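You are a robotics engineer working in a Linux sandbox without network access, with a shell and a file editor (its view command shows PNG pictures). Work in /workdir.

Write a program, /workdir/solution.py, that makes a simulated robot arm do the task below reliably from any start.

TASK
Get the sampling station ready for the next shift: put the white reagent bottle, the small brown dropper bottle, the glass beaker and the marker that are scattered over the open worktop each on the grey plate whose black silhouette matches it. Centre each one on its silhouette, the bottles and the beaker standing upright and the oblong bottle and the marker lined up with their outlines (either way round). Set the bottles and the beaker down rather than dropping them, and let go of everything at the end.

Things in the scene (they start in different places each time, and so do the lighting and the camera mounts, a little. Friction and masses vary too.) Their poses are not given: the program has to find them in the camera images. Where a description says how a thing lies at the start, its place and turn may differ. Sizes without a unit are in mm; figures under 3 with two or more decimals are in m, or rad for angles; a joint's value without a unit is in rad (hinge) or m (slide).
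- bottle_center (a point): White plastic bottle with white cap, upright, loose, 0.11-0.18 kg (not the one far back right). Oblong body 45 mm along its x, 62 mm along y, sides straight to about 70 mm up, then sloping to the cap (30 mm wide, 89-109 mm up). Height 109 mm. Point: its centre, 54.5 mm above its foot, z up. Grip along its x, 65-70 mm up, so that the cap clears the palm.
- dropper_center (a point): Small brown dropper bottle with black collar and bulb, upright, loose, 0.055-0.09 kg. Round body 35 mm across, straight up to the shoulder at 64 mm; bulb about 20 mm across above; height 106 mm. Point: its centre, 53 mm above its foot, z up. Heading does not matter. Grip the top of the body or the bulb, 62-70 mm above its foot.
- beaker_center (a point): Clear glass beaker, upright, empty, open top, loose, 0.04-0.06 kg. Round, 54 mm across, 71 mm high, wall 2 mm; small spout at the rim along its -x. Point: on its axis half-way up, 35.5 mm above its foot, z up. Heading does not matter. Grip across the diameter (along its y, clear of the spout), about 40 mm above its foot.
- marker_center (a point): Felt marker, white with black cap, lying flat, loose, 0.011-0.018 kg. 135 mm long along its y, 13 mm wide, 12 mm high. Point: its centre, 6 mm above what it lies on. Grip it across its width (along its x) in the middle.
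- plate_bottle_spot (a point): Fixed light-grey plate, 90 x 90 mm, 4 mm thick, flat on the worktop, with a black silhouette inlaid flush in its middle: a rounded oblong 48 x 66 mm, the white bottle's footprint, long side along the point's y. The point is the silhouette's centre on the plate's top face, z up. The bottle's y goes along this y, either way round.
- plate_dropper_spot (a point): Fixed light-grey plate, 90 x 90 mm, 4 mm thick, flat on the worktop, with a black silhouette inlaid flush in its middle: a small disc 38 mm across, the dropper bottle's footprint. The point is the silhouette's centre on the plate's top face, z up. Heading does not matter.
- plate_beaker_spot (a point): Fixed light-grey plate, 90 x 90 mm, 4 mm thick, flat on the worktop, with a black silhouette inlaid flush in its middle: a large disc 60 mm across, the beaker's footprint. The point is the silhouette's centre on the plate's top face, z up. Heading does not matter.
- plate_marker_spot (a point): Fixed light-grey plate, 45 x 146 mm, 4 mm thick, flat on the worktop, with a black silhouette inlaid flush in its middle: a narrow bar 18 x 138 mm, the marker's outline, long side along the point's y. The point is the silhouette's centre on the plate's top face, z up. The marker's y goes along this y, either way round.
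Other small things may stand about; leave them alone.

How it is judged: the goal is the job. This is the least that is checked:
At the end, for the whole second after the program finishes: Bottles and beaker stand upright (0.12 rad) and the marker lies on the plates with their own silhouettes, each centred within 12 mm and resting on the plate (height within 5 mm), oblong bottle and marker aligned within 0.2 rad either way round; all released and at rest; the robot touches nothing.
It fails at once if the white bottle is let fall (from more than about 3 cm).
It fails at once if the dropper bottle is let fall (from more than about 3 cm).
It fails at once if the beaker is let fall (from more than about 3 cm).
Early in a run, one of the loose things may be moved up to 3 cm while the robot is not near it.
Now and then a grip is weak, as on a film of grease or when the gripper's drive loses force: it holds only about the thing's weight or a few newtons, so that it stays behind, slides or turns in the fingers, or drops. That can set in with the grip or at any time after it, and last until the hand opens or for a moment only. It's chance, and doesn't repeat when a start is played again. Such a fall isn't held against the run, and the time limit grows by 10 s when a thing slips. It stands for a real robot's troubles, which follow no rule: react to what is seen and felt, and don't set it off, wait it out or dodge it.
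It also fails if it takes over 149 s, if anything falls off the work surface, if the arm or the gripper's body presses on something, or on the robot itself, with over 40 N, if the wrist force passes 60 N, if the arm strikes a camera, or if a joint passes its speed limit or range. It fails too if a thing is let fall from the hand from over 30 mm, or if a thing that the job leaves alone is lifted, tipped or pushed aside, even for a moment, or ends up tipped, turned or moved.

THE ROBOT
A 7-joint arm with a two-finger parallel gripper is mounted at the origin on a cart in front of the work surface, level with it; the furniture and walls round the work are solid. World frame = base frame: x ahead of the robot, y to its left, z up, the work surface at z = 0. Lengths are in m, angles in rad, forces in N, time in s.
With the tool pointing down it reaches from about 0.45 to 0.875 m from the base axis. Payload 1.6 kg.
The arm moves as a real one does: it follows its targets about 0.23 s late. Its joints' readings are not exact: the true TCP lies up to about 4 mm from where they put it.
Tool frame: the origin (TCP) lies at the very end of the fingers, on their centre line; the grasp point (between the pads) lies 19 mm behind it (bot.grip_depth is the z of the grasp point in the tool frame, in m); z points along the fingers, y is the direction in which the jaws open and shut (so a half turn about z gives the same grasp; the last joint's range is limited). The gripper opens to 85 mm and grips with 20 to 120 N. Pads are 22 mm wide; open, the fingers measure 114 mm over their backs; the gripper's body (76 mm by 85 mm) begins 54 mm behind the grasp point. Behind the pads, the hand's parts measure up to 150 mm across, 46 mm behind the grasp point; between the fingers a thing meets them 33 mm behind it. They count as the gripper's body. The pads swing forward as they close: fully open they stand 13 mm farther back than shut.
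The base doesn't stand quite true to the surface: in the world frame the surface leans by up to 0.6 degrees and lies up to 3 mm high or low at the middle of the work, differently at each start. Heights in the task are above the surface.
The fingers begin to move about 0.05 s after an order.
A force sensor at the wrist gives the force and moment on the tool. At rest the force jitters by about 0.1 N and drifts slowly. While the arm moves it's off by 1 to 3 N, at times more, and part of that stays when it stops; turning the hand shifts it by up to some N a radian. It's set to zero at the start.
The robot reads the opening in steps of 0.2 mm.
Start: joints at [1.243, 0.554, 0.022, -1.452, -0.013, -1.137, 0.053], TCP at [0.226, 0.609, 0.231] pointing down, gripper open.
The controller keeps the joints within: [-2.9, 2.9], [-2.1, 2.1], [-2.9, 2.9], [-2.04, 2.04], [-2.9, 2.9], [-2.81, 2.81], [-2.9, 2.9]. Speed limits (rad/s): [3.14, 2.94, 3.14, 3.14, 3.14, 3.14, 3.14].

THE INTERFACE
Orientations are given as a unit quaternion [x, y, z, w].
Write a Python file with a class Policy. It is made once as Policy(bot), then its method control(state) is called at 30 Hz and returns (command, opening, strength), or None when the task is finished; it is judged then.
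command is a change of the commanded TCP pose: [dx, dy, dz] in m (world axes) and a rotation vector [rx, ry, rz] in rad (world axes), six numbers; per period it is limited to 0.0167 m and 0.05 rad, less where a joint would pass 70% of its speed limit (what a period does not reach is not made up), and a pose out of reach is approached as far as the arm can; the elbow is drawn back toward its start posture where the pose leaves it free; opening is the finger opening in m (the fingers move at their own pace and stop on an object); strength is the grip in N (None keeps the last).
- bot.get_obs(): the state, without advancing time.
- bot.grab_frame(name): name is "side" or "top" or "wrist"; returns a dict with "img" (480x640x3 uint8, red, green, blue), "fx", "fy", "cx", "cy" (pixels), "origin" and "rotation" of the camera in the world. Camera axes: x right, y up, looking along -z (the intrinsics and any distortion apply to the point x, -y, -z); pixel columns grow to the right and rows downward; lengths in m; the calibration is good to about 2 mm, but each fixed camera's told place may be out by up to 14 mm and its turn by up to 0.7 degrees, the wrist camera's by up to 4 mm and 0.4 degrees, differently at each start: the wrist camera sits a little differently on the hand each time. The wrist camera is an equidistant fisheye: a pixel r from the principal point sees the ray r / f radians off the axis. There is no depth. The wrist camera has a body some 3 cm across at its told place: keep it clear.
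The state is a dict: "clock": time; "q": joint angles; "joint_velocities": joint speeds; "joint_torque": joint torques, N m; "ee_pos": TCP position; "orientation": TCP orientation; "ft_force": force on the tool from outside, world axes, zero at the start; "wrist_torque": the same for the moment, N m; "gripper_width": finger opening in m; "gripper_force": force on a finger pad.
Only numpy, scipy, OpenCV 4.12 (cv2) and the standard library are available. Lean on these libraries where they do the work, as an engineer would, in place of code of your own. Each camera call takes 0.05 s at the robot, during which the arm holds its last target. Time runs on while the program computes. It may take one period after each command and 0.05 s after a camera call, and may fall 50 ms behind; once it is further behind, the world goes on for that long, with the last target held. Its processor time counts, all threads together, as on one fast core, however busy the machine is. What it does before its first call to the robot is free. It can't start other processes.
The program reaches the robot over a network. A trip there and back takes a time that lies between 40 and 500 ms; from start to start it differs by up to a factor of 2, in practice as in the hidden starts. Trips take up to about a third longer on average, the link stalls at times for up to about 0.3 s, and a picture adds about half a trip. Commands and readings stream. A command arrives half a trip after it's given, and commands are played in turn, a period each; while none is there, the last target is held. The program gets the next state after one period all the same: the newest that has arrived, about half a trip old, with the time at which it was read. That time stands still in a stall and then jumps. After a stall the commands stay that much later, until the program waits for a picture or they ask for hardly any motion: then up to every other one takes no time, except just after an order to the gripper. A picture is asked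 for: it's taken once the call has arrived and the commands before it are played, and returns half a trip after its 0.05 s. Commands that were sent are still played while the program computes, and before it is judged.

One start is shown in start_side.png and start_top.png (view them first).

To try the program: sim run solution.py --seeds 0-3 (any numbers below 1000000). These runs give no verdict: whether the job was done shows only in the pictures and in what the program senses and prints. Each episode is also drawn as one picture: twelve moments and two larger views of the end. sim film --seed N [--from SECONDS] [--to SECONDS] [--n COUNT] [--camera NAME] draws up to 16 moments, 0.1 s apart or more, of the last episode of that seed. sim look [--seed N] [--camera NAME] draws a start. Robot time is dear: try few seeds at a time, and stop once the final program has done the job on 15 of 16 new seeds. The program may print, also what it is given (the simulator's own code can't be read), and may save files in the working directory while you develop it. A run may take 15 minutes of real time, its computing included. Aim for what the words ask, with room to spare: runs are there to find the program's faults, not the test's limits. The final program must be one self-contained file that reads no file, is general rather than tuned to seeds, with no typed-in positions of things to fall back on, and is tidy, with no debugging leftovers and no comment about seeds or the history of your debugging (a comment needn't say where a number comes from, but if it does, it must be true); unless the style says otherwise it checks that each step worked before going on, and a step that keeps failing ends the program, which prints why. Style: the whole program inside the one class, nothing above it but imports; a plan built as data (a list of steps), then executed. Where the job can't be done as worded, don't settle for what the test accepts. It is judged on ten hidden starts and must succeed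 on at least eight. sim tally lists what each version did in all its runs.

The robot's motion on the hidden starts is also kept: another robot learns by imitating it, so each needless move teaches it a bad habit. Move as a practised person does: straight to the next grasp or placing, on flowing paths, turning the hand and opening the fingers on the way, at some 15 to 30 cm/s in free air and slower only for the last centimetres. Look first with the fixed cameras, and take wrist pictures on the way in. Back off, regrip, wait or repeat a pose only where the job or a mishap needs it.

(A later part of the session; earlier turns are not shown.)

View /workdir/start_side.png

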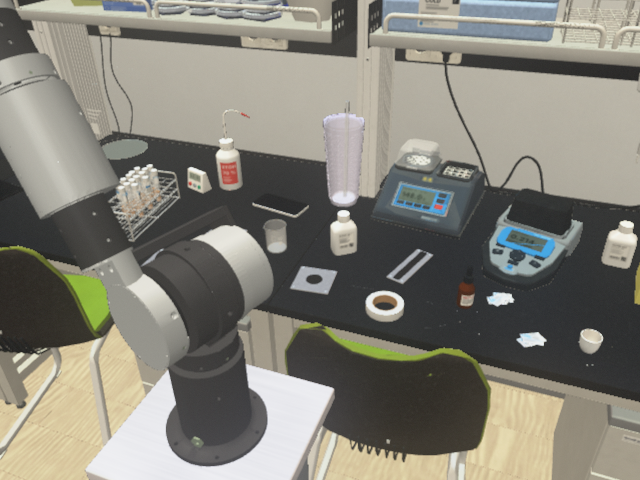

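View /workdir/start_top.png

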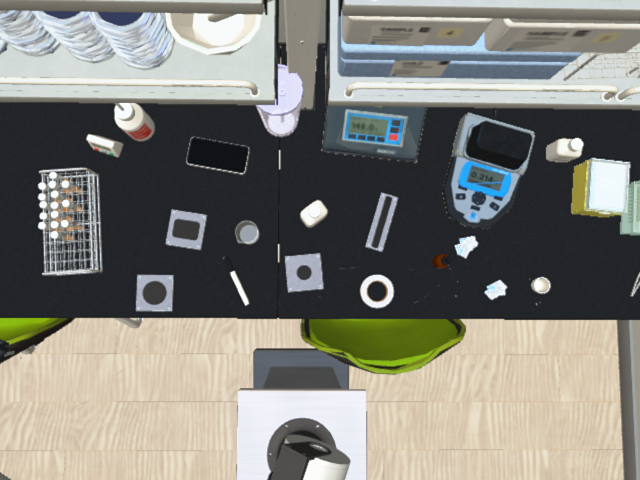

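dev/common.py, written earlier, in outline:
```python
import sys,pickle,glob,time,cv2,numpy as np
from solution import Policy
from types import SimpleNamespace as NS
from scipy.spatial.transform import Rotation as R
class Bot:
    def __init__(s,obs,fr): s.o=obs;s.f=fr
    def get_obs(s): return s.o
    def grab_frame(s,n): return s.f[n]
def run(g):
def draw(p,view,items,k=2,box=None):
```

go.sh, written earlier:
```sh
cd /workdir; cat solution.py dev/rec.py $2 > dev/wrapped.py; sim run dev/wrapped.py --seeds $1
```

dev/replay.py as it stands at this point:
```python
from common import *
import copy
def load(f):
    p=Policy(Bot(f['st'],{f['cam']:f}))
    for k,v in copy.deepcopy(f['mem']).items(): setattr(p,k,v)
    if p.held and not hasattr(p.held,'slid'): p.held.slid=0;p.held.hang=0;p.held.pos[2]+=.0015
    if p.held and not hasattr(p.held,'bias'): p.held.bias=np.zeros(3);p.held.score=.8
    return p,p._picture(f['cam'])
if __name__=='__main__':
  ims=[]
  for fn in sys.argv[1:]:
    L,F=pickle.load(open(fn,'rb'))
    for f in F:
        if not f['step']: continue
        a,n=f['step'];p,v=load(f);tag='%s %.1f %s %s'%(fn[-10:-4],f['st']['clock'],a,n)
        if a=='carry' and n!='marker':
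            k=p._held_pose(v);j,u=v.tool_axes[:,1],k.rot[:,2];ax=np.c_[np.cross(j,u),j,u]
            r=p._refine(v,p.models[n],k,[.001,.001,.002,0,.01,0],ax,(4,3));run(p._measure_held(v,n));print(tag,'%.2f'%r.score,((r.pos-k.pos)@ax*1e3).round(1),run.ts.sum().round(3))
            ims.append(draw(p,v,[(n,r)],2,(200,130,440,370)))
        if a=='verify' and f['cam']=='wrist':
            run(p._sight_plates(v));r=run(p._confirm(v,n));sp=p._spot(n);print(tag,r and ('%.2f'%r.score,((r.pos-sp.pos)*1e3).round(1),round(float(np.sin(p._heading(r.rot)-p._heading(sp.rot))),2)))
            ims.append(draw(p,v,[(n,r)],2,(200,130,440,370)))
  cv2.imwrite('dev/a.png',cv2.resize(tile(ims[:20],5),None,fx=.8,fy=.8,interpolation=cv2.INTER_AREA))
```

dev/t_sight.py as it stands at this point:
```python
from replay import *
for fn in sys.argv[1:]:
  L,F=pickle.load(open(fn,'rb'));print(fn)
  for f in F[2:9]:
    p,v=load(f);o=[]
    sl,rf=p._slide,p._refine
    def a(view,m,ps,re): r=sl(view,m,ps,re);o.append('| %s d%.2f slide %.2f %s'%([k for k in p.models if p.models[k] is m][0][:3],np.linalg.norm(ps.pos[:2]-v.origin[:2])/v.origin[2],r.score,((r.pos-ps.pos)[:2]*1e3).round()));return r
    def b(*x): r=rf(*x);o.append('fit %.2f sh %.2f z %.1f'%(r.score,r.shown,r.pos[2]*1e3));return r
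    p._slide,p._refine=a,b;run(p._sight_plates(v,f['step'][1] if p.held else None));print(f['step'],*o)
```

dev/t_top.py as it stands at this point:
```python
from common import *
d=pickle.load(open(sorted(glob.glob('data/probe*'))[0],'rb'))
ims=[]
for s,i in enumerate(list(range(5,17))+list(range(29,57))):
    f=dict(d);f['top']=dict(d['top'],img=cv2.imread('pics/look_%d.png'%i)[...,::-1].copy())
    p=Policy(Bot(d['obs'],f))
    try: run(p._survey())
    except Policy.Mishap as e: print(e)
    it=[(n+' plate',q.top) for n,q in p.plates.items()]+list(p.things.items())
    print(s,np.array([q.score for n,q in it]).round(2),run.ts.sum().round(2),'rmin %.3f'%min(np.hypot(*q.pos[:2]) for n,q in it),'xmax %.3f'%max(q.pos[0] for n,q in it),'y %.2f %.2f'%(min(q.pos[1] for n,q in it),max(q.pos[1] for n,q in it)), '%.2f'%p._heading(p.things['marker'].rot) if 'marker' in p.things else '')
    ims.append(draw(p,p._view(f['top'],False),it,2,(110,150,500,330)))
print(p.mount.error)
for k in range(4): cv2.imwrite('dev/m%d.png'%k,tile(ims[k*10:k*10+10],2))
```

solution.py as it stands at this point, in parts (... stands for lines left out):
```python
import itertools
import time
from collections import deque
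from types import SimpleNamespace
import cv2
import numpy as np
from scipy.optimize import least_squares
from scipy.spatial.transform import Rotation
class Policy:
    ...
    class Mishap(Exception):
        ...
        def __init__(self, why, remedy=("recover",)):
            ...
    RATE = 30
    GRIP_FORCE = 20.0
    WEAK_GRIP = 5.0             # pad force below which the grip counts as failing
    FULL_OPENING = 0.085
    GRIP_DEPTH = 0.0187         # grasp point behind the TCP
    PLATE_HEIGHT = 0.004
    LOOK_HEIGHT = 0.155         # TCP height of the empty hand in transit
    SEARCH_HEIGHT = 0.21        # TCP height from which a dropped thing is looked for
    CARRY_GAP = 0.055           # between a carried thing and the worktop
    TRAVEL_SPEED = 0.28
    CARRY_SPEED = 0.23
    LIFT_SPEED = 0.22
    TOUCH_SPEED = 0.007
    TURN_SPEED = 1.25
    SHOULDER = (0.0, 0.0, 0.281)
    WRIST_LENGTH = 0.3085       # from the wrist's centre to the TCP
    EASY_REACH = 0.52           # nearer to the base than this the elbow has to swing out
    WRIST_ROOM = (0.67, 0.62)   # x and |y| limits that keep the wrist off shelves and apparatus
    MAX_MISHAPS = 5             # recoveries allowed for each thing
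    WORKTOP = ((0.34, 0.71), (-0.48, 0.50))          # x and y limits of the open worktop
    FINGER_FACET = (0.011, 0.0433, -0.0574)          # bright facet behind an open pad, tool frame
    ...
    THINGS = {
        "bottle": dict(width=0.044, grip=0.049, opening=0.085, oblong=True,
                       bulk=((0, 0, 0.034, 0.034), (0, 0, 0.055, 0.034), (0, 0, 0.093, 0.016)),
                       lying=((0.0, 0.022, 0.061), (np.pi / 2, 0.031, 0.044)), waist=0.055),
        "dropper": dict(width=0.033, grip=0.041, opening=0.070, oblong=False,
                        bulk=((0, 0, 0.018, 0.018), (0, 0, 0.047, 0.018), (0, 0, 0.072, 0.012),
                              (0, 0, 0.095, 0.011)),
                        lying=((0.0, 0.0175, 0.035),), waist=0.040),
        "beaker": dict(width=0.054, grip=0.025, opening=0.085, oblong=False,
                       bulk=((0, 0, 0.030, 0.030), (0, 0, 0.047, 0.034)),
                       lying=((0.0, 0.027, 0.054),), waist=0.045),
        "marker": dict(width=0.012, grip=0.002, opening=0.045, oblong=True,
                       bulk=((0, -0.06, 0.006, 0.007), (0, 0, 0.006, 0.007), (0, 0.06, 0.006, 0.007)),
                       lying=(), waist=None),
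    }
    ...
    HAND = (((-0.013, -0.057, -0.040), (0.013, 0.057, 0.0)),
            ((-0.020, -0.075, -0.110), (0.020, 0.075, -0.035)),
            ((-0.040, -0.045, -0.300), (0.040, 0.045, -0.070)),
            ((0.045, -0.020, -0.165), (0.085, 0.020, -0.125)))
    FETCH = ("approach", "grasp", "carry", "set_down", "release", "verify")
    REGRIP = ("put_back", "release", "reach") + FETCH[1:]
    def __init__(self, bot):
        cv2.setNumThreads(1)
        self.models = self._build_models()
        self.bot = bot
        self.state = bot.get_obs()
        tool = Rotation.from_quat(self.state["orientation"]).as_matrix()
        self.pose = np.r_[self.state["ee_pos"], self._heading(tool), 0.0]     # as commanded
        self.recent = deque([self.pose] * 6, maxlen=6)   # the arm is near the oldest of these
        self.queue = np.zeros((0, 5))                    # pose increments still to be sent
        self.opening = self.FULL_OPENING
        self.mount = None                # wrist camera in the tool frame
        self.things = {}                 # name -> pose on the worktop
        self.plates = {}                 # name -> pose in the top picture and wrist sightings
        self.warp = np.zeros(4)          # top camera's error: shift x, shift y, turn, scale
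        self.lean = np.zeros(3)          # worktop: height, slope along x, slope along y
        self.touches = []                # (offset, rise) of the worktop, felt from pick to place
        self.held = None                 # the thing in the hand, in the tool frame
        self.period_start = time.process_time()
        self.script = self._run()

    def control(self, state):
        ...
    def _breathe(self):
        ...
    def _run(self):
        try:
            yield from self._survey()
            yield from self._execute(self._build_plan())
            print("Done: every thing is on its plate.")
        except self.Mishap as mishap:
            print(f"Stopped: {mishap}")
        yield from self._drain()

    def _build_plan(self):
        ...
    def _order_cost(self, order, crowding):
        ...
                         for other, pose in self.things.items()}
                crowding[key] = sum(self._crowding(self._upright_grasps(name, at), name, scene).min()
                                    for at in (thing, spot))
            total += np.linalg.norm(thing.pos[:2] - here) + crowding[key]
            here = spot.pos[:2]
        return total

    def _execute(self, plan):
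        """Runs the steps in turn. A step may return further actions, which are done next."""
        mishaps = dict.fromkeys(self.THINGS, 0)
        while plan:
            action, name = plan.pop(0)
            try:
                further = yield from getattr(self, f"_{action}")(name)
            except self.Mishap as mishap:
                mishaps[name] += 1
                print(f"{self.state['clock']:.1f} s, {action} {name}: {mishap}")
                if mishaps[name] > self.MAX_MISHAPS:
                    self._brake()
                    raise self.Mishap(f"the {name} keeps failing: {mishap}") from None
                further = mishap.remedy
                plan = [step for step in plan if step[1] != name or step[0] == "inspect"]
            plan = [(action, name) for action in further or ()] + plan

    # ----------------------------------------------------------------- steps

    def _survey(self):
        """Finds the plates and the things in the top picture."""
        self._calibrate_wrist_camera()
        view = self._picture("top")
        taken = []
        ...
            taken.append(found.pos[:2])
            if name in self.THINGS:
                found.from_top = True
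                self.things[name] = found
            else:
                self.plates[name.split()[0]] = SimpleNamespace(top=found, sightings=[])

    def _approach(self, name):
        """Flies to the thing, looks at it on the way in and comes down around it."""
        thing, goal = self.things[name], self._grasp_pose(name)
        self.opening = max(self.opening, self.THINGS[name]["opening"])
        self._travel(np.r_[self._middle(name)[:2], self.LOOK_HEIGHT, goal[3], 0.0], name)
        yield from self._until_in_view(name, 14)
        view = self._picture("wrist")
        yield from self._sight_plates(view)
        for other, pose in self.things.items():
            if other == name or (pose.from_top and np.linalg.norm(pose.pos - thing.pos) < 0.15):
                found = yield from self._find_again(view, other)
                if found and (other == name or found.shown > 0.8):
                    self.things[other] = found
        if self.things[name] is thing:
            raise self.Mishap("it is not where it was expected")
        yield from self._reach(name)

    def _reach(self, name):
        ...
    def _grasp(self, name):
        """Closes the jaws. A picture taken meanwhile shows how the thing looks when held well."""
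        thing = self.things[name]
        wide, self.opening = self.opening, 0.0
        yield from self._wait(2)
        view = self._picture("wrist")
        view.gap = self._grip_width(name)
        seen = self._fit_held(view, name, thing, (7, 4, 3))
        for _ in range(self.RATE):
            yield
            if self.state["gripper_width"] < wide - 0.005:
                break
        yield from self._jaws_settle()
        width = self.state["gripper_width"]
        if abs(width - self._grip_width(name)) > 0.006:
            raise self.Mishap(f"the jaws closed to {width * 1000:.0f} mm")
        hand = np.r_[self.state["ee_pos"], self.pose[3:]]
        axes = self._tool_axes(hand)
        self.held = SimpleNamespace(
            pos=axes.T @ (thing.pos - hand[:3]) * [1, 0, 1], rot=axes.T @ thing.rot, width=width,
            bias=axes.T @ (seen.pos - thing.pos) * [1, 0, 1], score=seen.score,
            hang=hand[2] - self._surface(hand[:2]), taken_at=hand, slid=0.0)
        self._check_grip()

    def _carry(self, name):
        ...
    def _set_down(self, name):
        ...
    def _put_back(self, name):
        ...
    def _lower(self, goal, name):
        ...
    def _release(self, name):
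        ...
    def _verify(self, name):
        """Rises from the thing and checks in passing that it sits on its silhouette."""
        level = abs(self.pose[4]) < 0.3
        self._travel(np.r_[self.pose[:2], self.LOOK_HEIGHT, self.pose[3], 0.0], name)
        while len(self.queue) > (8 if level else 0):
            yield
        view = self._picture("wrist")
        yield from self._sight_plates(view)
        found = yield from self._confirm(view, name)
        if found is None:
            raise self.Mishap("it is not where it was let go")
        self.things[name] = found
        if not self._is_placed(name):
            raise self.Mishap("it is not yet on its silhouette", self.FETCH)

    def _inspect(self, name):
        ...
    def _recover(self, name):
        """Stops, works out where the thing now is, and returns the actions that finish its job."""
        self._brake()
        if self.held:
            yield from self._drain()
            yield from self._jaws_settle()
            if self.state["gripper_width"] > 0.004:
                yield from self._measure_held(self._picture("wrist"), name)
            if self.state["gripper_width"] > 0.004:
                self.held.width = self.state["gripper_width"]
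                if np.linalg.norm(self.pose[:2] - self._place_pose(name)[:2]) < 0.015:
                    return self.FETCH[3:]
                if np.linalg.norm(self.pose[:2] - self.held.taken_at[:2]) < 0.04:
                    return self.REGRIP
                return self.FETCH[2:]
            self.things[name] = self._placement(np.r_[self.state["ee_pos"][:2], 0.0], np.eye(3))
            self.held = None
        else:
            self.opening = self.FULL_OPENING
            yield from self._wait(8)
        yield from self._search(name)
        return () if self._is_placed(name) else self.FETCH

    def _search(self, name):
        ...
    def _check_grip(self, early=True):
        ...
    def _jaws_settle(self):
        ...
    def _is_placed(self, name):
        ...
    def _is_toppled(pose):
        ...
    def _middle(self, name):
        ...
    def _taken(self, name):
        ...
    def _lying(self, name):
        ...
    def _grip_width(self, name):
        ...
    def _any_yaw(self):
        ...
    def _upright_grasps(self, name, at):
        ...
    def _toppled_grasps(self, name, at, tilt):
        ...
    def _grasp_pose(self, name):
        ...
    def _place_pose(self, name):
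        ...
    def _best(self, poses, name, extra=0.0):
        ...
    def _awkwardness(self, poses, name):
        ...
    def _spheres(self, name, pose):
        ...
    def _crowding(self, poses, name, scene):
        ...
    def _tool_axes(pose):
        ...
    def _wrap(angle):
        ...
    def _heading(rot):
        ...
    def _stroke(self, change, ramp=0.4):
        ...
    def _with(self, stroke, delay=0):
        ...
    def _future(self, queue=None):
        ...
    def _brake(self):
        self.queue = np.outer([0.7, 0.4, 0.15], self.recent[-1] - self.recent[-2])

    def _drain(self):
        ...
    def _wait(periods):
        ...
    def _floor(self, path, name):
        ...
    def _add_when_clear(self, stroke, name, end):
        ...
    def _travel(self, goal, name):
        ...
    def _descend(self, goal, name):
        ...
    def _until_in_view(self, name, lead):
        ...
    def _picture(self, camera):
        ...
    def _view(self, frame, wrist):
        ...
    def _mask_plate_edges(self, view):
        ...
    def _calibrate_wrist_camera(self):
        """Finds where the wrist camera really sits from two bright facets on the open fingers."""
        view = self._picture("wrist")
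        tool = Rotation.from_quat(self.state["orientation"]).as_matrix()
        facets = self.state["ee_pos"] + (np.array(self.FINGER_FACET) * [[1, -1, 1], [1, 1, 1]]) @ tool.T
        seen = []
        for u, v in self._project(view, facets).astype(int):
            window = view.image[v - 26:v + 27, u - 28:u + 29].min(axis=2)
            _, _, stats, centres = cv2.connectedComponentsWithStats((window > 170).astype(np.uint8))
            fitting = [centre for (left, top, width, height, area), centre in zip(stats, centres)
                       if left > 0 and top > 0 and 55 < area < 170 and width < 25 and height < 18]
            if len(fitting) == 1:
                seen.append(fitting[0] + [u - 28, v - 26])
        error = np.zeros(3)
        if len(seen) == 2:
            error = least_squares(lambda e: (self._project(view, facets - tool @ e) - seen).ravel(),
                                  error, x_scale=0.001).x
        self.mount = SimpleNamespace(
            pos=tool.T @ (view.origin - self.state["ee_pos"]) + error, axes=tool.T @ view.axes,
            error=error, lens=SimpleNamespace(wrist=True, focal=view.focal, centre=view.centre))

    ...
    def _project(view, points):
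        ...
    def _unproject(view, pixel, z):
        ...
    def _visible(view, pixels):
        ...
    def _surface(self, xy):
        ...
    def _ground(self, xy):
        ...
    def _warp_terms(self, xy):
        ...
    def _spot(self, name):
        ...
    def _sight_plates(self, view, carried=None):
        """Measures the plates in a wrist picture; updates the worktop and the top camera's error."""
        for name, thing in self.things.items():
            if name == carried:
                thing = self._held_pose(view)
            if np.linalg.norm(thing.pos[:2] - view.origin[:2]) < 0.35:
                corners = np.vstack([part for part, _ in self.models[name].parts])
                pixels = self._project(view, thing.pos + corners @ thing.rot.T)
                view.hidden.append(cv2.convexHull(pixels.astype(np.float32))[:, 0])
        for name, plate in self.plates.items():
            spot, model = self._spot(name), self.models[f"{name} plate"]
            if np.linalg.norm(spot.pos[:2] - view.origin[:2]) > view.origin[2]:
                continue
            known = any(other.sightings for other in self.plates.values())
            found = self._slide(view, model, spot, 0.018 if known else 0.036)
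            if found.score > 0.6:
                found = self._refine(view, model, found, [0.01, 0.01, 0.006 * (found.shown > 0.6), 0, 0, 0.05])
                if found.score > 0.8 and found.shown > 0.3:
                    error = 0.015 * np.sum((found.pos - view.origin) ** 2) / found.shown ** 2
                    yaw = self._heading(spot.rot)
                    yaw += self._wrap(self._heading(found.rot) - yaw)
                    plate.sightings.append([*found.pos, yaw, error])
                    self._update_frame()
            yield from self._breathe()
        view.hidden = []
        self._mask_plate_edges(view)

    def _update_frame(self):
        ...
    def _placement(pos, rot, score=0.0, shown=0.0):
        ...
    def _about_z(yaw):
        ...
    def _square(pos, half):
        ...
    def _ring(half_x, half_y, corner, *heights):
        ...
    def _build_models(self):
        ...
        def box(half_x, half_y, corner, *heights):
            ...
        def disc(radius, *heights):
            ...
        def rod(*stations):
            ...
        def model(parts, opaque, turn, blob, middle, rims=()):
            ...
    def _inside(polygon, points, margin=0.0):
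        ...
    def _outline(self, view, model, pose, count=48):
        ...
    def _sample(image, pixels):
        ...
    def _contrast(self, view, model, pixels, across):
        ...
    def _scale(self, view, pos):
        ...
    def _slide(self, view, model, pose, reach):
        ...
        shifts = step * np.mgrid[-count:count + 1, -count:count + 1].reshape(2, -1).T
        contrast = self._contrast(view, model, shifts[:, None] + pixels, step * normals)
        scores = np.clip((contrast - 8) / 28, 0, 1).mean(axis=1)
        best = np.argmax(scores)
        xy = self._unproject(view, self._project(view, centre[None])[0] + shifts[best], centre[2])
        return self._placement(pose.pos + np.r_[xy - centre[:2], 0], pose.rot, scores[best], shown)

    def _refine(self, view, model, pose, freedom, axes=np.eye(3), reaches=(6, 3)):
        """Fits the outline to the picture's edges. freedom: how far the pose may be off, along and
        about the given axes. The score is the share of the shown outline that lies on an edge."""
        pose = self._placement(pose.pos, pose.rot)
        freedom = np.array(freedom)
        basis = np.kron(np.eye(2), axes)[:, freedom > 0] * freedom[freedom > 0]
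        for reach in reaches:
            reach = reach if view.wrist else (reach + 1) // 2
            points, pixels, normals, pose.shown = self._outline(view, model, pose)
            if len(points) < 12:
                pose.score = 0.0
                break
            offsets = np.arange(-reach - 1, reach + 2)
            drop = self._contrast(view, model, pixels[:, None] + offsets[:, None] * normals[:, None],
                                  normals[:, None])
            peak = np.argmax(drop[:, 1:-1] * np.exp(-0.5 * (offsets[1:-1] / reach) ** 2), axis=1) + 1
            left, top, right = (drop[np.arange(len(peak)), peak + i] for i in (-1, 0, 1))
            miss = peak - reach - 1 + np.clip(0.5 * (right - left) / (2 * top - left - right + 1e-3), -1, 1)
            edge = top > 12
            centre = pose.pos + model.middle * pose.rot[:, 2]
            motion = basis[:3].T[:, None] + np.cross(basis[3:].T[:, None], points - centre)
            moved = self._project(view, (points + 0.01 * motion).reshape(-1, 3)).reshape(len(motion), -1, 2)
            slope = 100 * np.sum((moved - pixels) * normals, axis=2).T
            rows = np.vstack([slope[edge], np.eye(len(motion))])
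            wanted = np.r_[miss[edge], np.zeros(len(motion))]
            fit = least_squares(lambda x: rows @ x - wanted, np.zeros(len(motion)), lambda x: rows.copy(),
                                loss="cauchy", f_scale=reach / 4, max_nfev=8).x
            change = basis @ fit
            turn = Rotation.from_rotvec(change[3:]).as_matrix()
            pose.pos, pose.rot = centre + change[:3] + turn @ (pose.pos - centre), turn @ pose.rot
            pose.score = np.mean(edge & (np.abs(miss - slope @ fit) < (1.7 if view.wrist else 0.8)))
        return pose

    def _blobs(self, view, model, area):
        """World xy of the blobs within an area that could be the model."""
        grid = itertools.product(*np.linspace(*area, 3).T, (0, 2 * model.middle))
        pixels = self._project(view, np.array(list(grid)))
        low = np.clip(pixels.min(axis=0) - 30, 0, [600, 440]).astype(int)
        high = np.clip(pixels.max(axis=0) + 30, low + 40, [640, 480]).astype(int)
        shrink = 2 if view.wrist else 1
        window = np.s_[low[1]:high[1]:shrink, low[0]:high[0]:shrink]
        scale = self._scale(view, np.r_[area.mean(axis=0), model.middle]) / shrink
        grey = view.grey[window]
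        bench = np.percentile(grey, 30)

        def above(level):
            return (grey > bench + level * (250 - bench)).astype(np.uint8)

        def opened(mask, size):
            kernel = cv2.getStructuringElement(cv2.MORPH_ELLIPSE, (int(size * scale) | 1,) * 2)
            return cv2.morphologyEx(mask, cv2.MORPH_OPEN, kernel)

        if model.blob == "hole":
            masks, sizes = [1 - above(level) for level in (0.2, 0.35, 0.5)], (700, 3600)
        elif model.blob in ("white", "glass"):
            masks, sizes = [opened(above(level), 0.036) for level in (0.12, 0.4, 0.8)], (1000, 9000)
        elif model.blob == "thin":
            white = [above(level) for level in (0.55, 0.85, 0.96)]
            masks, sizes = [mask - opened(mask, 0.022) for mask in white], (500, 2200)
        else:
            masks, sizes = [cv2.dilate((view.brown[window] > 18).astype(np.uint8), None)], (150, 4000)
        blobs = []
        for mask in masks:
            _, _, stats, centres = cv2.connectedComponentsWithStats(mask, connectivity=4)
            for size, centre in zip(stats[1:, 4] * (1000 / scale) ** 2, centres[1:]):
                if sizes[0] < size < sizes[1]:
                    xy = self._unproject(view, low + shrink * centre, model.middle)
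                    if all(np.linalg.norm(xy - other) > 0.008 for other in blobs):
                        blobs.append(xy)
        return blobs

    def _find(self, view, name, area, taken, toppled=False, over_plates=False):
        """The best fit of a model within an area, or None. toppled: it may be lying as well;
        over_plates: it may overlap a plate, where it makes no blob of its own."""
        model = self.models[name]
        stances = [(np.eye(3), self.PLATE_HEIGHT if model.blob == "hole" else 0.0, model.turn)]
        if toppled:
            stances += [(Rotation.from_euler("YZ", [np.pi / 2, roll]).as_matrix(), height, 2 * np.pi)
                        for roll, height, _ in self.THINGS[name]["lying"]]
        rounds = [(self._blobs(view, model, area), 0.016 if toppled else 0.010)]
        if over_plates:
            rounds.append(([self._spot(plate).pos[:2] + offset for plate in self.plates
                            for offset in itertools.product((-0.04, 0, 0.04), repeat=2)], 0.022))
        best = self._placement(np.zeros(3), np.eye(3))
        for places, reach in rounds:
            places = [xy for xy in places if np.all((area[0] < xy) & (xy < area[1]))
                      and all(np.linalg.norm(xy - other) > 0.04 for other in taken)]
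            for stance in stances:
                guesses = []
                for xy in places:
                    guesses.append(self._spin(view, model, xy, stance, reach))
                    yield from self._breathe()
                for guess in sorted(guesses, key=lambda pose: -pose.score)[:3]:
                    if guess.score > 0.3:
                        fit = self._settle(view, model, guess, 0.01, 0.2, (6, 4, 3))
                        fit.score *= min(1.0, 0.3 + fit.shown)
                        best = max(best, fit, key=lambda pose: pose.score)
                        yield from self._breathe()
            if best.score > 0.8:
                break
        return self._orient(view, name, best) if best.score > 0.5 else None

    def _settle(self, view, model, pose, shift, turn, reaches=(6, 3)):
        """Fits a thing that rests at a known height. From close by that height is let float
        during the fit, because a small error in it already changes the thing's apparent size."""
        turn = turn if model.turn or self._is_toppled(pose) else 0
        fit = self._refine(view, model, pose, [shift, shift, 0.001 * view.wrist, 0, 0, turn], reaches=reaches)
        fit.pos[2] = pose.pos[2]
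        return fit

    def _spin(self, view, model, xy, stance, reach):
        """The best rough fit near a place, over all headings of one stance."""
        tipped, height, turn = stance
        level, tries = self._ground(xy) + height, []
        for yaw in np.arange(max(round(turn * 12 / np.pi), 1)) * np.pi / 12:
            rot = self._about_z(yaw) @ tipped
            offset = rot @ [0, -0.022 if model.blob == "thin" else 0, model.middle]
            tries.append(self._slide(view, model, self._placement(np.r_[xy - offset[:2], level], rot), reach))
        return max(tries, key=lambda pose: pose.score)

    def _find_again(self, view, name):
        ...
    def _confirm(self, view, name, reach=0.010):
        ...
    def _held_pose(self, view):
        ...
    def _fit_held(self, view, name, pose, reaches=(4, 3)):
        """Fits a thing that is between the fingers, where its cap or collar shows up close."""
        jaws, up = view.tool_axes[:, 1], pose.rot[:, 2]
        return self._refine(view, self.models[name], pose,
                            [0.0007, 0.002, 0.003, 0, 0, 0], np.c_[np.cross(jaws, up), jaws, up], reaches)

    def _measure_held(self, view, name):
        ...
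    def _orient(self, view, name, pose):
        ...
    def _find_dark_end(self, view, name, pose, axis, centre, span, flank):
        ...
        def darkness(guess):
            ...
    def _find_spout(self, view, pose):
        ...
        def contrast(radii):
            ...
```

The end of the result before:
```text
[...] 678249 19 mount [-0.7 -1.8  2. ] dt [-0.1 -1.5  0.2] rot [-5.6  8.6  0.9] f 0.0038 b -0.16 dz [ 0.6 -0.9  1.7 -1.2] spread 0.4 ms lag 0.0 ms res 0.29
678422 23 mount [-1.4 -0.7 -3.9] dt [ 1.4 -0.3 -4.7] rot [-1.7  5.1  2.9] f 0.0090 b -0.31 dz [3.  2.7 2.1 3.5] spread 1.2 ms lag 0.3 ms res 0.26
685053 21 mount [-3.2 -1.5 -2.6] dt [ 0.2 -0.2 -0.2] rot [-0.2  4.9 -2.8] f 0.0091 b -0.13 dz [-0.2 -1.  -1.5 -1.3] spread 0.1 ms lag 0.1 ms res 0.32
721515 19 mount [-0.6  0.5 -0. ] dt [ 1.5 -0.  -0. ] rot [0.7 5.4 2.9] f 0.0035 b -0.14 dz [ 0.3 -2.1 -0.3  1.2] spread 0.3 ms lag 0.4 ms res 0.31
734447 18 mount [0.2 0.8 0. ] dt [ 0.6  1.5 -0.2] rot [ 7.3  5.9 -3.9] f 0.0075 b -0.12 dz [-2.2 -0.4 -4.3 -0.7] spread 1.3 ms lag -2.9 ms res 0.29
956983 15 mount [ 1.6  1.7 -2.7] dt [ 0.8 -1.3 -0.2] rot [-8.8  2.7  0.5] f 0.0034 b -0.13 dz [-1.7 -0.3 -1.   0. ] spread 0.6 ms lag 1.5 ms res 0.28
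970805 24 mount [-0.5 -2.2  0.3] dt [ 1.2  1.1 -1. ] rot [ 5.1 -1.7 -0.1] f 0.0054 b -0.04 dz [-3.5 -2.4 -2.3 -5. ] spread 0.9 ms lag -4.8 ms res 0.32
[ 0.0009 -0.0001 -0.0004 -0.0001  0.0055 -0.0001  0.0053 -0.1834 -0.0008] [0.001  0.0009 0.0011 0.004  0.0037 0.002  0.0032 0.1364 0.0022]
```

```bash
cd /workdir; python3 - <<'E'
s=open('solution.py').read()
def rep(a,b):
    global s
    assert a in s,a
    s=s.replace(a,b)
def between(a,b,new):
    global s
    i=s.index(a);j=s.index(b,i);s=s[:i]+new+s[j:]
between('''    def _refine(''','''    def _blobs(''','''    def _blur_shift(self, view, points, pixels, normals):
        """How far each edge appears moved outward per 10 ms of motion blur. The exposure ends at
        the camera's told pose, so bright things are drawn out toward where they were before."""
        early, late = self.recent[0], self.recent[2]
        moved = early[:3] + (points - late[:3]) @ self._tool_axes(late) @ self._tool_axes(early).T
        flow = np.sum((self._project(view, moved) - pixels) * normals, axis=1) * 0.01 * self.RATE / 2
        return np.abs(flow) - 1.25 * flow

    def _refine(self, view, model, pose, freedom, axes=np.eye(3), reaches=(6, 3), blurred=True):
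        """Fits the outline to the picture's edges. freedom: how far the pose may be off, along and
        about the given axes. The score is the share of the shown outline that lies on an edge."""
        pose, blur = self._placement(pose.pos, pose.rot), 0.0
        freedom = np.array(freedom)
        basis = np.kron(np.eye(2), axes)[:, freedom > 0] * freedom[freedom > 0]
        for reach in reaches:
            reach = reach if view.wrist else (reach + 1) // 2
            points, pixels, normals, pose.shown = self._outline(view, model, pose)
            if len(points) < 12:
                pose.score = 0.0
                break
            shift = self._blur_shift(view, points, pixels, normals) * (blurred and view.wrist)
            miss, edge = self._edges(view, model, pixels + blur * shift[:, None] * normals, normals, reach)
            centre = pose.pos + model.middle * pose.rot[:, 2]
            motion = basis[:3].T[:, None] + np.cross(basis[3:].T[:, None], points - centre)
            moved = self._project(view, (points + 0.01 * motion).reshape(-1, 3)).reshape(len(motion), -1, 2)
            slope = np.c_[100 * np.sum((moved - pixels) * normals, axis=2).T, shift]
            rows = np.vstack([slope[edge], np.eye(slope.shape[1])])
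            wanted = np.r_[miss[edge], np.zeros(slope.shape[1])]
            fit = least_squares(lambda x: rows @ x - wanted, np.zeros(slope.shape[1]), lambda x: rows.copy(),
                                loss="cauchy", f_scale=reach / 4, max_nfev=8).x
            change, blur = basis @ fit[:-1], np.clip(blur + fit[-1], 0, 1.6)
            turn = Rotation.from_rotvec(change[3:]).as_matrix()
            pose.pos, pose.rot = centre + change[:3] + turn @ (pose.pos - centre), turn @ pose.rot
            pose.score = np.mean(edge & (np.abs(miss - slope @ fit) < (1.7 if view.wrist else 0.8)))
        return pose

    def _edges(self, view, model, pixels, normals, reach):
        """Along each normal, the distance to the best edge within reach, and whether there is one."""
        offsets = np.arange(-reach - 1, reach + 2)
        drop = self._contrast(view, model, pixels[:, None] + offsets[:, None] * normals[:, None],
                              normals[:, None])
        peak = np.argmax(drop[:, 1:-1] * np.exp(-0.5 * (offsets[1:-1] / reach) ** 2), axis=1) + 1
        left, top, right = (drop[np.arange(len(peak)), peak + i] for i in (-1, 0, 1))
        fraction = 0.5 * (right - left) / np.maximum(2 * top - left - right, 1e-3)
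        return offsets[peak] + np.clip(fraction, -1, 1), top > 12

''')
rep('''        return self._refine(view, self.models[name], pose,
                            [0.0007, 0.002, 0.003, 0, 0, 0], np.c_[np.cross(jaws, up), jaws, up], reaches)''','''        return self._refine(view, self.models[name], pose, [0.0007, 0.002, 0.003, 0, 0, 0],
                            np.c_[np.cross(jaws, up), jaws, up], reaches, blurred=False)''')
rep('''found = self._refine(view, model, found, [0.01, 0.01, 0.006 * (found.shown > 0.6), 0, 0, 0.05])''','''freedom = [0.01, 0.01, 0.006 * (found.shown > 0.6), 0, 0, 0.05]
                found = self._refine(view, model, found, freedom, reaches=(7, 4, 3))''')
rep("0.01, 0.2, (6, 4, 3))","0.01, 0.2, (7, 4, 3))")
between('''            _, _, stats, centres = cv2.connectedComponentsWithStats((window > 170)''','''        error = np.zeros(3)''','''            for level in (170, 190, 205, 220, 235, 150):
                _, _, stats, centres = cv2.connectedComponentsWithStats((window > level).astype(np.uint8))
                fitting = [centre for (left, top, width, height, area), centre in zip(stats, centres)
                           if left > 0 and top > 0 and 55 < area < 150 and width < 22 and height < 16]
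                if len(fitting) == 1:
                    seen.append(fitting[0] + [u - 28, v - 26])
                    break
''')
# flowing check
rep('''        self.script = self._run()''','''        self.plan = []                   # steps still to do
        self.bound_for = None            # the thing that the move under way leads to
        self.script = self._run()''')
between('''            yield from self._execute(self._build_plan())''','''            print("Done''','''            self.plan = self._build_plan()
            yield from self._execute()
''')
between('''    def _execute(''','''    # ----------------------------------------------------------------- steps''','''    def _execute(self):
        """Runs the steps in turn. A step may return further actions, which are done next."""
        mishaps = dict.fromkeys(self.THINGS, 0)
        while self.plan:
            action, name = self.plan.pop(0)
            try:
                further = yield from getattr(self, f"_{action}")(name)
            except self.Mishap as mishap:
                self._brake()
                mishaps[name] += 1
                print(f"{self.state['clock']:.1f} s, {action} {name}: {mishap}")
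                if mishaps[name] > self.MAX_MISHAPS:
                    raise self.Mishap(f"the {name} keeps failing: {mishap}") from None
                further = mishap.remedy
                self.plan = [step for step in self.plan if step[1] != name or step[0] == "inspect"]
            self.plan = [(action, name) for action in further or ()] + self.plan

''')
rep('''        """Stops, works out where the thing now is, and returns the actions that finish its job."""
        self._brake()
''','''        """Works out where the thing now is, and returns the actions that finish its job."""
''')
rep('''self.recent[-1] - self.recent[-2])
''','''self.recent[-1] - self.recent[-2])
        self.bound_for = None
''')
between('''    def _approach(''','''        yield from self._until_in_view(name, 14)''','''    def _set_off(self, name):
        """Starts the empty hand on its way to a thing."""
        yaw = self._grasp_pose(name)[3]
        self._travel(np.r_[self._middle(name)[:2], self.LOOK_HEIGHT, yaw, 0.0], name)
        self.bound_for = name

    def _approach(self, name):
        """Flies to the thing, looks at it on the way in and comes down around it."""
        if self.bound_for != name:
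            self._set_off(name)
        thing, self.bound_for = self.things[name], None
        self.opening = max(self.opening, self.THINGS[name]["opening"])
''')
between('''        level = abs(self.pose[4]) < 0.3
''','''        view = self._picture("wrist")''','''        start = self.pose
        if abs(start[4]) < 0.3 and self.plan[0][0] == "approach":
            self._set_off(self.plan[0][1])
        else:
            self._travel(np.r_[start[:2], self.LOOK_HEIGHT, start[3], 0.0], name)
        while len(self.queue) and (abs(start[4]) > 0.3 or (self.pose[2] < self.LOOK_HEIGHT - 0.015
                                                           and np.linalg.norm((self.pose - start)[:2]) < 0.025)):
            yield
''')
rep('''"""Rises from the thing and checks in passing that it sits on its silhouette."""''','''"""Leaves the thing, and checks while rising from it that it sits on its silhouette."""''')
open('solution.py','w').write(s)
s=open('dev/replay.py').read().replace("    return p,","    if 'recent' in f: p.recent=f['recent']\n    return p,").replace("def load(f):","""def read(fn):
    L,F=pickle.load(open(fn,'rb'))
    for f in F:
        if f['i']>6: f['recent']=[l['pose'] for l in L[f['i']-6:f['i']]]
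    return L,F
def load(f):""");open('dev/replay.py','w').write(s)
for n in('t_all','t_sight','fr3'):
    s=open('dev/%s.py'%n).read().replace("pickle.load(open(fn,'rb'))","read(fn)");open('dev/%s.py'%n,'w').write(s)
E
python3 dev/t_sight.py data/run_1799222327269.pkl data/run_1799222264636.pkl; python3 dev/t_all.py | grep -v blindtime; for s in $(seq 17 46); do sim look --seed $s --camera wrist; done | tail -1
cat > dev/t_m.py <<'E'
from common import *
d=pickle.load(open(sorted(glob.glob('data/probe*'))[0],'rb'))
ims=[cv2.imread('pics/look_%d.png'%i)[...,::-1].copy() for i in list(range(17,29))+list(range(57,87))]+[pickle.load(open(f,'rb'))[1][0]['img'] for f in sorted(glob.glob('data/run*'))]
for im in ims:
    p=Policy(Bot(d['obs'],{'wrist':dict(d['wrist'],img=im)}));p._calibrate_wrist_camera();print((p.mount.error*1e3).round(1),end=' ')
E
python3 dev/t_m.py
```

```text
data/run_1799222327269.pkl
('approach', 'beaker') 1.00 0.96 0.80 0.92 0.83 0.81!327269 10.1 5 0.85 0.88 0.84 0.87 0.91 0.89 0.92 0.92 0.90 0.86 0.66 0.95
('approach', 'bottle') 1.00 0.93 0.81 0.89 0.98 0.78!327269 2.7 13 1.00 0.97 0.91 0.97 0.99 0.92 1.00 0.90 0.95 0.91 0.99 0.94 0.67!970805 22.6 19
('approach', 'dropper') 1.00 1.00 0.96 1.00 0.98 0.94 0.96 1.00 1.00 1.00 1.00 1.00 1.00 1.00 1.00 1.00 0.96 0.96 1.00
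('approach', 'marker') 1.00 1.00 1.00 0.94 1.00 1.00 1.00 0.98 1.00 1.00 1.00 1.00 1.00 0.98 1.00 1.00 1.00
('blind', 'beaker') 0.83/1 0.65/2 0.59/2 0.67/4 0.58/1 0.73/2 0.70/1 0.72/2 0.69/1 0.76/3 0.83/4 0.86/3 0.79/1 0.71/1 0.72/2 0.67/1
('blind', 'bottle') 0.69/5 0.91/2 0.71/2 0.71/3 0.77/2 0.59/5 0.89/2 0.89/2 0.77/1 0.92/2 0.96/23 0.78/0 0.78/1 0.74/3 0.58/2 0.65/5 0.68/11
('blind', 'dropper') 0.90/2 0.84/2 0.98/4 0.88/1 0.94/3 0.78/5 0.88/2 0.92/1 0.81/1 1.00/0 1.00/1 0.92/0 0.92/1 0.96/3 0.98/2 1.00/7 1.00/3
('blind', 'marker') 0.94/1 0.94/0 0.94/7 0.94/2 0.94/2 0.83/9 0.92/1 0.94/2 0.81/15 0.94/1 0.94/2 0.98/4 0.96/2 0.94/1 0.96/3
('recover', 'beaker') 0.67/0
('recover', 'bottle') 0.92/0 0.96/0
('recover', 'dropper') 0.96/1 1.00/1
('recover', 'marker') 1.00/0
('verify', 'beaker') 0.83/1 0.65/2 0.55/2 0.60/4 0.55/0 0.72/2 0.69/1 0.70/2 0.69/1 0.74/3 0.82/4 0.86/3 0.79/1 0.73/2 0.68/2 0.69/1
('verify', 'bottle') 0.69/5/0.00 0.90/2/0.03 0.67/3/0.07 0.81/2/0.02 0.69/2/0.00 0.58/4/0.02 0.88/2/0.02 0.86/2/0.00 0.75/1/0.02 0.90/2/0.00 0.42/17/0.07 0.75/0/0.00 0.78/1/0.01 0.76/3/0.02 0.62/2/0.11 0.64/5/0.00 0.66/11/0.04
('verify', 'dropper') 0.92/2 0.92/1 1.00/4 0.81/1 0.94/3 0.80/5 0.84/1 0.90/1 0.78/1 1.00/0 1.00/1 0.90/0 0.94/0 1.00/1 0.98/2 1.00/7 0.98/3
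('verify', 'marker') 0.94/1 0.94/0 0.94/7 0.94/2 0.94/2 0.94/0 0.92/1 0.92/2 0.94/1 0.94/1 0.94/2 0.96/4 0.94/2 0.94/1 0.96/3
picture: /workdir/pics/look_86.png
[ 2.1 -1.1 -1.2] [-1.  -0.8  0.9] [-1.4 -0.7 -3.9] [-3.2 -1.5 -2.5] [-0.7 -1.8  2. ] [-0.6  0.5  0. ] [0.2 0.8 0.1] [-0.5 -2.1  0.3] [ 1.6  1.7 -2.7] [ 2.1 -1.5 -2. ] [-1.9 -0.4  1.6] [-0.4 -2.4  0.9] [-2.7  0.1  1.5] [ 1.5 -1.2  1.8] [ 0.4  1.4 -0.7] [-0.9 -0.9  0.6] [-1.8 -0.6  0.2] [ 0.9 -1.1 -2.1] [ 0.  -0.9  2.3] [-3.4  2.3 -2.2] [ 1.1  1.7 -0.4] [2.1 0.1 0.2] [-0.8 -2.8 -2.1] [-2.   1.1 -2.3] [ 1.5 -1.   1. ] [ 1.6 -0.8 -2.3] [-2.4 -3.2 -0.6] [-1.  -0.2  0.9] [-3.8 -0.8 -1.6] [ 1.5  1.  -0.2] [ 1.7 -1.5 -3.5] [-0.9 -2.  -2.6] [ 0.5  0.4 -3.2] [ 1.1 -1.3  0.4] [-2.1 -2.3 -0.9] [-0.1  1.9 -3.7] [-2.9 -0.5  2. ] [-0.2  1.  -0.4] [-3.2 -0.4 -0.1] [-0.4  1.9  1.7] [ 1.  -0.3 -1.8] [-2.7 -0.3 -0.6] [-0.4 -2.4  0.9] [ 1.1 -1.6 -0.2] [ 2.1 -1.5 -2. ] [-1.9 -0.4  1.6] [1.3 0.1 1.3] [-1.3  2.8  1.5] 
Traceback (most recent call last):
  File "/workdir/dev/t_sight.py", line 9, in <module>
    p._slide,p._refine=a,b;run(p._sight_plates(v,f['step'][1] if p.held else None));print(f['step'],*o)
                           ~~~^^^^^^^^^^^^^^^^^^^^^^^^^^^^^^^^^^^^^^^^^^^^^^^^^^^^^
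  File "/workdir/dev/common.py", line 15, in run
    next(g);n=time.process_time();ts.append(n-t);t=n
    ~~~~^^^
  File "/workdir/solution.py", line 771, in _sight_plates
    found = self._refine(view, model, found, freedom, reaches=(7, 4, 3))
TypeError: b() got an unexpected keyword argument 'reaches'
```

```bash
cd /workdir; python3 - <<'E'
s=open('solution.py').read()
def rep(a,b):
    global s
    assert a in s,a
    s=s.replace(a,b)
rep('''        fit = self._refine(view, model, pose, [shift''','''        if model.blob == "thin":
            pose = self._match_barrel_ends(view, pose)
        fit = self._refine(view, model, pose, [shift''')
rep('''    def _spin(self''','''    def _match_barrel_ends(self, view, pose):
        """Shifts the marker lengthwise until the white stretch of the picture is its barrel."""
        shifts = np.arange(-0.03, 0.0305, 0.001)
        stations = np.r_[np.linspace(-0.0755, -0.0685, 8), np.linspace(0.023, 0.030, 8),
                         np.linspace(-0.0665, -0.0595, 8), np.linspace(0.014, 0.021, 8)]
        along = (shifts[:, None] + stations).ravel()
        pixels = self._project(view, pose.pos + [0, 0, 0.009] + along[:, None] * pose.rot[:, 1])
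        grey = np.ma.masked_array(self._sample(view.grey, pixels[None])[0], ~self._visible(view, pixels))
        beyond, within = grey.reshape(len(shifts), 2, 2, 8).mean(axis=3).transpose(1, 0, 2)
        contrast = (within - beyond).filled(0).sum(axis=1) - 500 * np.abs(shifts)
        return self._placement(pose.pos + shifts[np.argmax(contrast)] * pose.rot[:, 1], pose.rot)

    def _spin(self''')
open('solution.py','w').write(s)
E
sed -i 's/def b(\*x): r=rf(\*x)/def b(*x,**k): r=rf(*x,**k)/' dev/t_sight.py; python3 dev/t_sight.py data/run_1799222327269.pkl data/run_1799222264636.pkl; python3 dev/t_all.py | grep marker;  python3 dev/t_top.py | cut -c1-50 | awk '{print $9}' | tr '\n' ' '; mv data/run* old/; bash dev/go.sh 15-20
```

```text
data/run_1799222327269.pkl
('approach', 'bottle') | dro d0.29 slide 1.00 [-6. -9.] fit 0.97 sh 1.00 z 1.0 | mar d0.39 slide 1.00 [ 4. -4.] fit 0.96 sh 0.54 z 1.4
('grasp', 'bottle') | mar d0.84 slide 0.94 [-5. -2.] fit 1.00 sh 0.97 z 1.6
('carry', 'bottle') | bot d0.43 slide 0.99 [-3.  8.] fit 1.00 sh 0.66 z -2.5 | bea d0.53 slide 0.00 [0. 0.]
('verify', 'bottle') | bot d0.28 slide 1.00 [-0.  6.] fit 1.00 sh 0.57 z 5.2 | bea d0.73 slide 1.00 [-2.  5.] fit 1.00 sh 0.69 z 4.2
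('approach', 'beaker') | bot d0.48 slide 1.00 [-3. 10.] fit 0.90 sh 0.62 z 4.2 | bea d0.43 slide 1.00 [-2.  5.] fit 0.99 sh 0.96 z 1.1
('grasp', 'beaker') | bea d0.92 slide 0.00 [0. 0.]
('carry', 'beaker') | bot d0.93 slide 1.00 [-2.  3.] fit 0.92 sh 0.53 z 4.2 | bea d0.61 slide 0.00 [0. 0.]
data/run_1799222264636.pkl
('approach', 'dropper') | bot d0.47 slide 1.00 [15. -4.] fit 0.81 sh 0.54 z 4.0 | dro d0.99 slide 0.00 [0. 0.] | bea d0.13 slide 1.00 [-0. -0.] fit 1.00 sh 1.00 z -3.6 | mar d0.71 slide 0.00 [0. 0.]
('grasp', 'dropper') | bea d0.43 slide 1.00 [0. 6.] fit 1.00 sh 0.58 z -3.0
('carry', 'dropper') | dro d0.64 slide 0.00 [0. 0.] | bea d0.50 slide 1.00 [-1.  3.] fit 1.00 sh 0.45 z -1.9
('verify', 'dropper') | dro d0.28 slide 1.00 [-0.  5.] fit 0.94 sh 0.66 z -1.6 | bea d0.87 slide 0.00 [0. 0.]
('approach', 'marker') | dro d0.40 slide 1.00 [-1.  3.] fit 1.00 sh 0.52 z -1.6
('grasp', 'marker')
('carry', 'marker') | bot d0.74 slide 0.00 [0. 0.] | bea d0.77 slide 0.00 [0. 0.] | mar d0.31 slide 1.00 [-3.  7.] fit 1.00 sh 1.00 z -6.2
('approach', 'marker') 1.00 1.00 1.00 0.94 1.00 1.00 1.00 1.00 1.00 1.00 1.00 1.00 1.00 1.00 1.00 1.00 1.00
('blind', 'marker') 0.94/1 0.94/0 0.94/7 0.94/2 0.94/2 0.94/0 0.92/1 0.92/2 0.94/1 0.94/1 0.94/2 0.98/4 0.96/2 0.94/1 0.96/3
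('blindtime', 'marker') 0.1 0.0 0.0 0.0 0.0 0.0 0.0 0.3 0.1 0.0 0.0 0.0 0.2 0.0 0.0
('recover', 'marker') 1.00/0
('verify', 'marker') 0.94/1 0.94/0 0.94/7 0.94/2 0.94/2 0.94/0 0.92/1 0.94/2 0.94/1 0.94/1 0.94/2 0.98/4 0.94/2 0.94/1 0.96/3
1. 1. 1. 1. 1. 1. 1. 1. 1. 1. 1. 1. 1. 1. 1. 1. 1. 1. 1. 1. 1. 1. 1. 1. 1. 1. 1. 1. 1. 1. 1. 1. 1. 1. 1. 1. 1. 1. 1. 1.  seed 15: ran (34.43 s, 0.26 s of it while the program computed)
  peaks (forces smoothed over 0.04 s; joint_speed as a share of its limit): {'wrist_N': 17.49, 'joint_speed': 0.28}
  printed:
       4.3 grasp bottle w 43.4 F 20 score 0.88 r 0.488
       8.6 set_down bottle dz -0.0 sightings 1 r 0.635
       10.0 verify bottle off [ 1.4 -3.   0. ] score 0.55
       12.5 grasp beaker w 53.8 F 19 score 0.81 r 0.472
    12.8 s, carry beaker: the grip is weak
    13.1 s: the beaker has slid 5 mm in the fingers
       -> ('put_back', 'release', 'reach', 'grasp', 'carry', 'set_down', 'release', 'verify')
       15.4 grasp beaker w 53.6 F 21 score 0.00 r 0.473
       17.9 set_down beaker dz -0.7 sightings 2 r 0.488
       18.9 verify beaker off [-1.2 -0.3  0. ] score 0.72
       21.2 grasp dropper w 32.0 F 19 score 0.92 r 0.596
       24.9 set_down dropper dz -0.3 sightings 2 r 0.566
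       25.9 verify dropper off [-2.2 -0.4  0. ] score 0.98
       28.9 grasp marker w 11.7 F 23 score 1.00 r 0.595
       31.6 set_down marker dz 0.2 sightings 5 r 0.674
       32.8 verify marker off [0.6 0.4 0. ] score 0.96
    Done: every thing is on its plate.
    data/run_1799222766779.pkl mount [-1.3  2.8  1.4] lean [-0.0029 -0.0006  0.0038]
seed 16: ran (30.68 s, 0.28 s of it while the program computed)
  peaks (forces smoothed over 0.04 s; joint_speed as a share of its limit): {'wrist_N': 18.68, 'joint_speed': 0.37}
  printed:
       4.3 grasp dropper w 32.2 F 19 score 1.00 r 0.613
       7.8 set_down dropper dz 0.2 sightings 0 r 0.417
       8.8 verify dropper off [-2.5 -4.7  0. ] score 0.96
       11.4 grasp bottle w 43.4 F 21 score 0.98 r 0.499
       16.3 set_down bottle dz 0.2 sightings 2 r 0.601
       17.2 verify bottle off [-0.1  2.4  0. ] score 0.78
       20.1 grasp marker w 11.7 F 23 score 1.00 r 0.467
       22.4 set_down marker dz -0.1 sightings 2 r 0.597
       23.2 verify marker off [-0.9 -0.2  0. ] score 0.95
       25.7 grasp beaker w 53.6 F 20 score 0.83 r 0.581
       28.0 set_down beaker dz -0.3 sightings 4 r 0.637
       29.0 verify beaker off [ 1.1 -0.   0. ] score 0.58
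    Done: every thing is on its plate.
    data/run_1799222745935.pkl mount [1.3 0.1 1.3] lean [ 0.0011 -0.0021 -0.0044]
seed 17: ran (40.46 s, 0.32 s of it while the program computed)
  peaks (forces smoothed over 0.04 s; joint_speed as a share of its limit): {'wrist_N': 26.4, 'joint_speed': 0.39}
  printed:
       3.8 grasp beaker w 53.6 F 19 score 0.92 r 0.490
       9.6 set_down beaker dz -5.2 sightings 0 r 0.505
    10.7 s, verify beaker: it is not yet on its silhouette
       12.9 grasp beaker w 53.8 F 20 score 0.83 r 0.503
       15.4 set_down beaker dz -0.1 sightings 3 r 0.520
       16.5 verify beaker off [0.1 0.7 0. ] score 0.81
       18.9 grasp marker w 11.7 F 22 score 1.00 r 0.631
       22.7 set_down marker dz 1.0 sightings 1 r 0.583
       23.6 verify marker off [-1.3  1.5  0. ] score 1.00
       26.0 grasp bottle w 43.6 F 20 score 0.99 r 0.585
       29.5 set_down bottle dz -0.1 sightings 1 r 0.433
       30.7 verify bottle off [-0.2  2.1  0. ] score 0.80
       33.8 grasp dropper w 31.7 F 19 score 1.00 r 0.426
       37.7 set_down dropper dz 1.5 sightings 2 r 0.656
       38.7 verify dropper off [1.1 2.5 0. ] score 1.00
    Done: every thing is on its plate.
    data/run_1799222748574.pkl mount [-2.7  0.1  1.5] lean [ 0.0003 -0.0007  0.0066]
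seed 18: ran (32.78 s, 0.53 s of it while the program computed)
  peaks (forces smoothed over 0.04 s; joint_speed as a share of its limit): {'wrist_N': 17.13, 'joint_speed': 0.4}
  printed:
       4.0 grasp beaker w 53.8 F 20 score 0.85 r 0.601
       8.0 set_down beaker dz -0.6 sightings 0 r 0.455
       9.0 verify beaker off [2.  0.5 0. ] score 0.82
       11.2 grasp dropper w 32.0 F 20 score 1.00 r 0.626
       14.2 set_down dropper dz -0.1 sightings 0 r 0.566
       15.3 verify dropper off [1.5 1.  0. ] score 0.96
       18.5 grasp bottle w 43.4 F 20 score 0.85 r 0.440
       22.3 set_down bottle dz 1.1 sightings 4 r 0.571
       23.2 verify bottle off [ 0.2 -0.3  0. ] score 0.69
       25.7 grasp marker w 11.7 F 23 score 1.00 r 0.675
       29.9 set_down marker dz 0.2 sightings 7 r 0.632
       31.1 verify marker off [-1.5  0.9  0. ] score 0.96
    Done: every thing is on its plate.
    data/run_1799222758567.pkl mount [ 1.6 -1.2  1.8] lean [0.0006 0.0027 0.0018]
seed 19: ran (37.14 s, 0.31 s of it while the program computed)
  peaks (forces smoothed over 0.04 s; joint_speed as a share of its limit): {'wrist_N': 23.09, 'joint_speed': 0.32}
  printed:
       4.3 grasp dropper w 32.5 F 20 score 0.94 r 0.494
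       6.9 set_down dropper dz 0.1 sightings 2 r 0.584
       7.9 verify dropper off [1. 3. 0.] score 0.88
       10.7 grasp bottle w 43.6 F 20 score 0.74 r 0.552
       14.1 set_down bottle dz -0.8 sightings 1 r 0.621
       15.2 verify bottle off [-0.4 -1.9  0. ] score 0.62
       18.0 grasp beaker w 53.6 F 19 score 0.80 r 0.464
       21.9 set_down beaker dz 2.6 sightings 4 r 0.636
    22.8 s, verify beaker: it is not yet on its silhouette
       25.2 grasp beaker w 53.8 F 21 score 0.69 r 0.641
    25.3 s, carry beaker: the grip is weak
       -> ('set_down', 'release', 'verify')
       27.1 set_down beaker dz -4.4 sightings 5 r 0.636
       28.1 verify beaker off [1.5 0.1 0. ] score 0.72
       30.8 grasp marker w 11.7 F 23 score 1.00 r 0.427
       34.3 set_down marker dz 0.2 sightings 5 r 0.666
       35.4 verify marker off [2.9 0.  0. ] score 0.98
    Done: every thing is on its plate.
    data/run_1799222824167.pkl mount [ 0.4  1.4 -0.7] lean [-0.0013  0.0052  0.0031]
seed 20: ran (34.44 s, 0.37 s of it while the program computed)
  peaks (forces smoothed over 0.04 s; joint_speed as a share of its limit): {'wrist_N': 20.19, 'joint_speed': 0.39}
  printed:
       6.4 grasp beaker w 53.6 F 19 score 0.87 r 0.531
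    8.0 s: the beaker has slid 5 mm in the fingers
       10.7 set_down beaker dz -6.9 sightings 1 r 0.426
       11.8 verify beaker off [-1.9 -1.3  0. ] score 0.68
       14.1 grasp bottle w 43.4 F 20 score 0.76 r 0.510
       17.8 set_down bottle dz 0.6 sightings 4 r 0.434
       18.8 verify bottle off [0.1 3.1 0. ] score 0.84
       21.9 grasp marker w 11.7 F 22 score 1.00 r 0.519
       24.4 set_down marker dz -0.2 sightings 2 r 0.575
       25.7 verify marker off [-2.  -1.4  0. ] score 0.95
       27.8 grasp dropper w 32.5 F 20 score 1.00 r 0.646
       31.6 set_down dropper dz 0.3 sightings 7 r 0.594
       32.7 verify dropper off [-1.2 -0.6  0. ] score 0.86
    Done: every thing is on its plate.
    data/run_1799222820546.pkl mount [-0.8 -0.9  0.5] lean [-0.0006 -0.0015 -0.0068]
seed 15 drawn, picture: /workdir/pics/film_26_15.png
seed 16 drawn, picture: /workdir/pics/film_26_16.png
seed 17 drawn, picture: /workdir/pics/film_26_17.png
seed 18 drawn, picture: /workdir/pics/film_26_18.png
seed 19 drawn, picture: /workdir/pics/film_26_19.png
seed 20 drawn, picture: /workdir/pics/film_26_20.png
6 run
```

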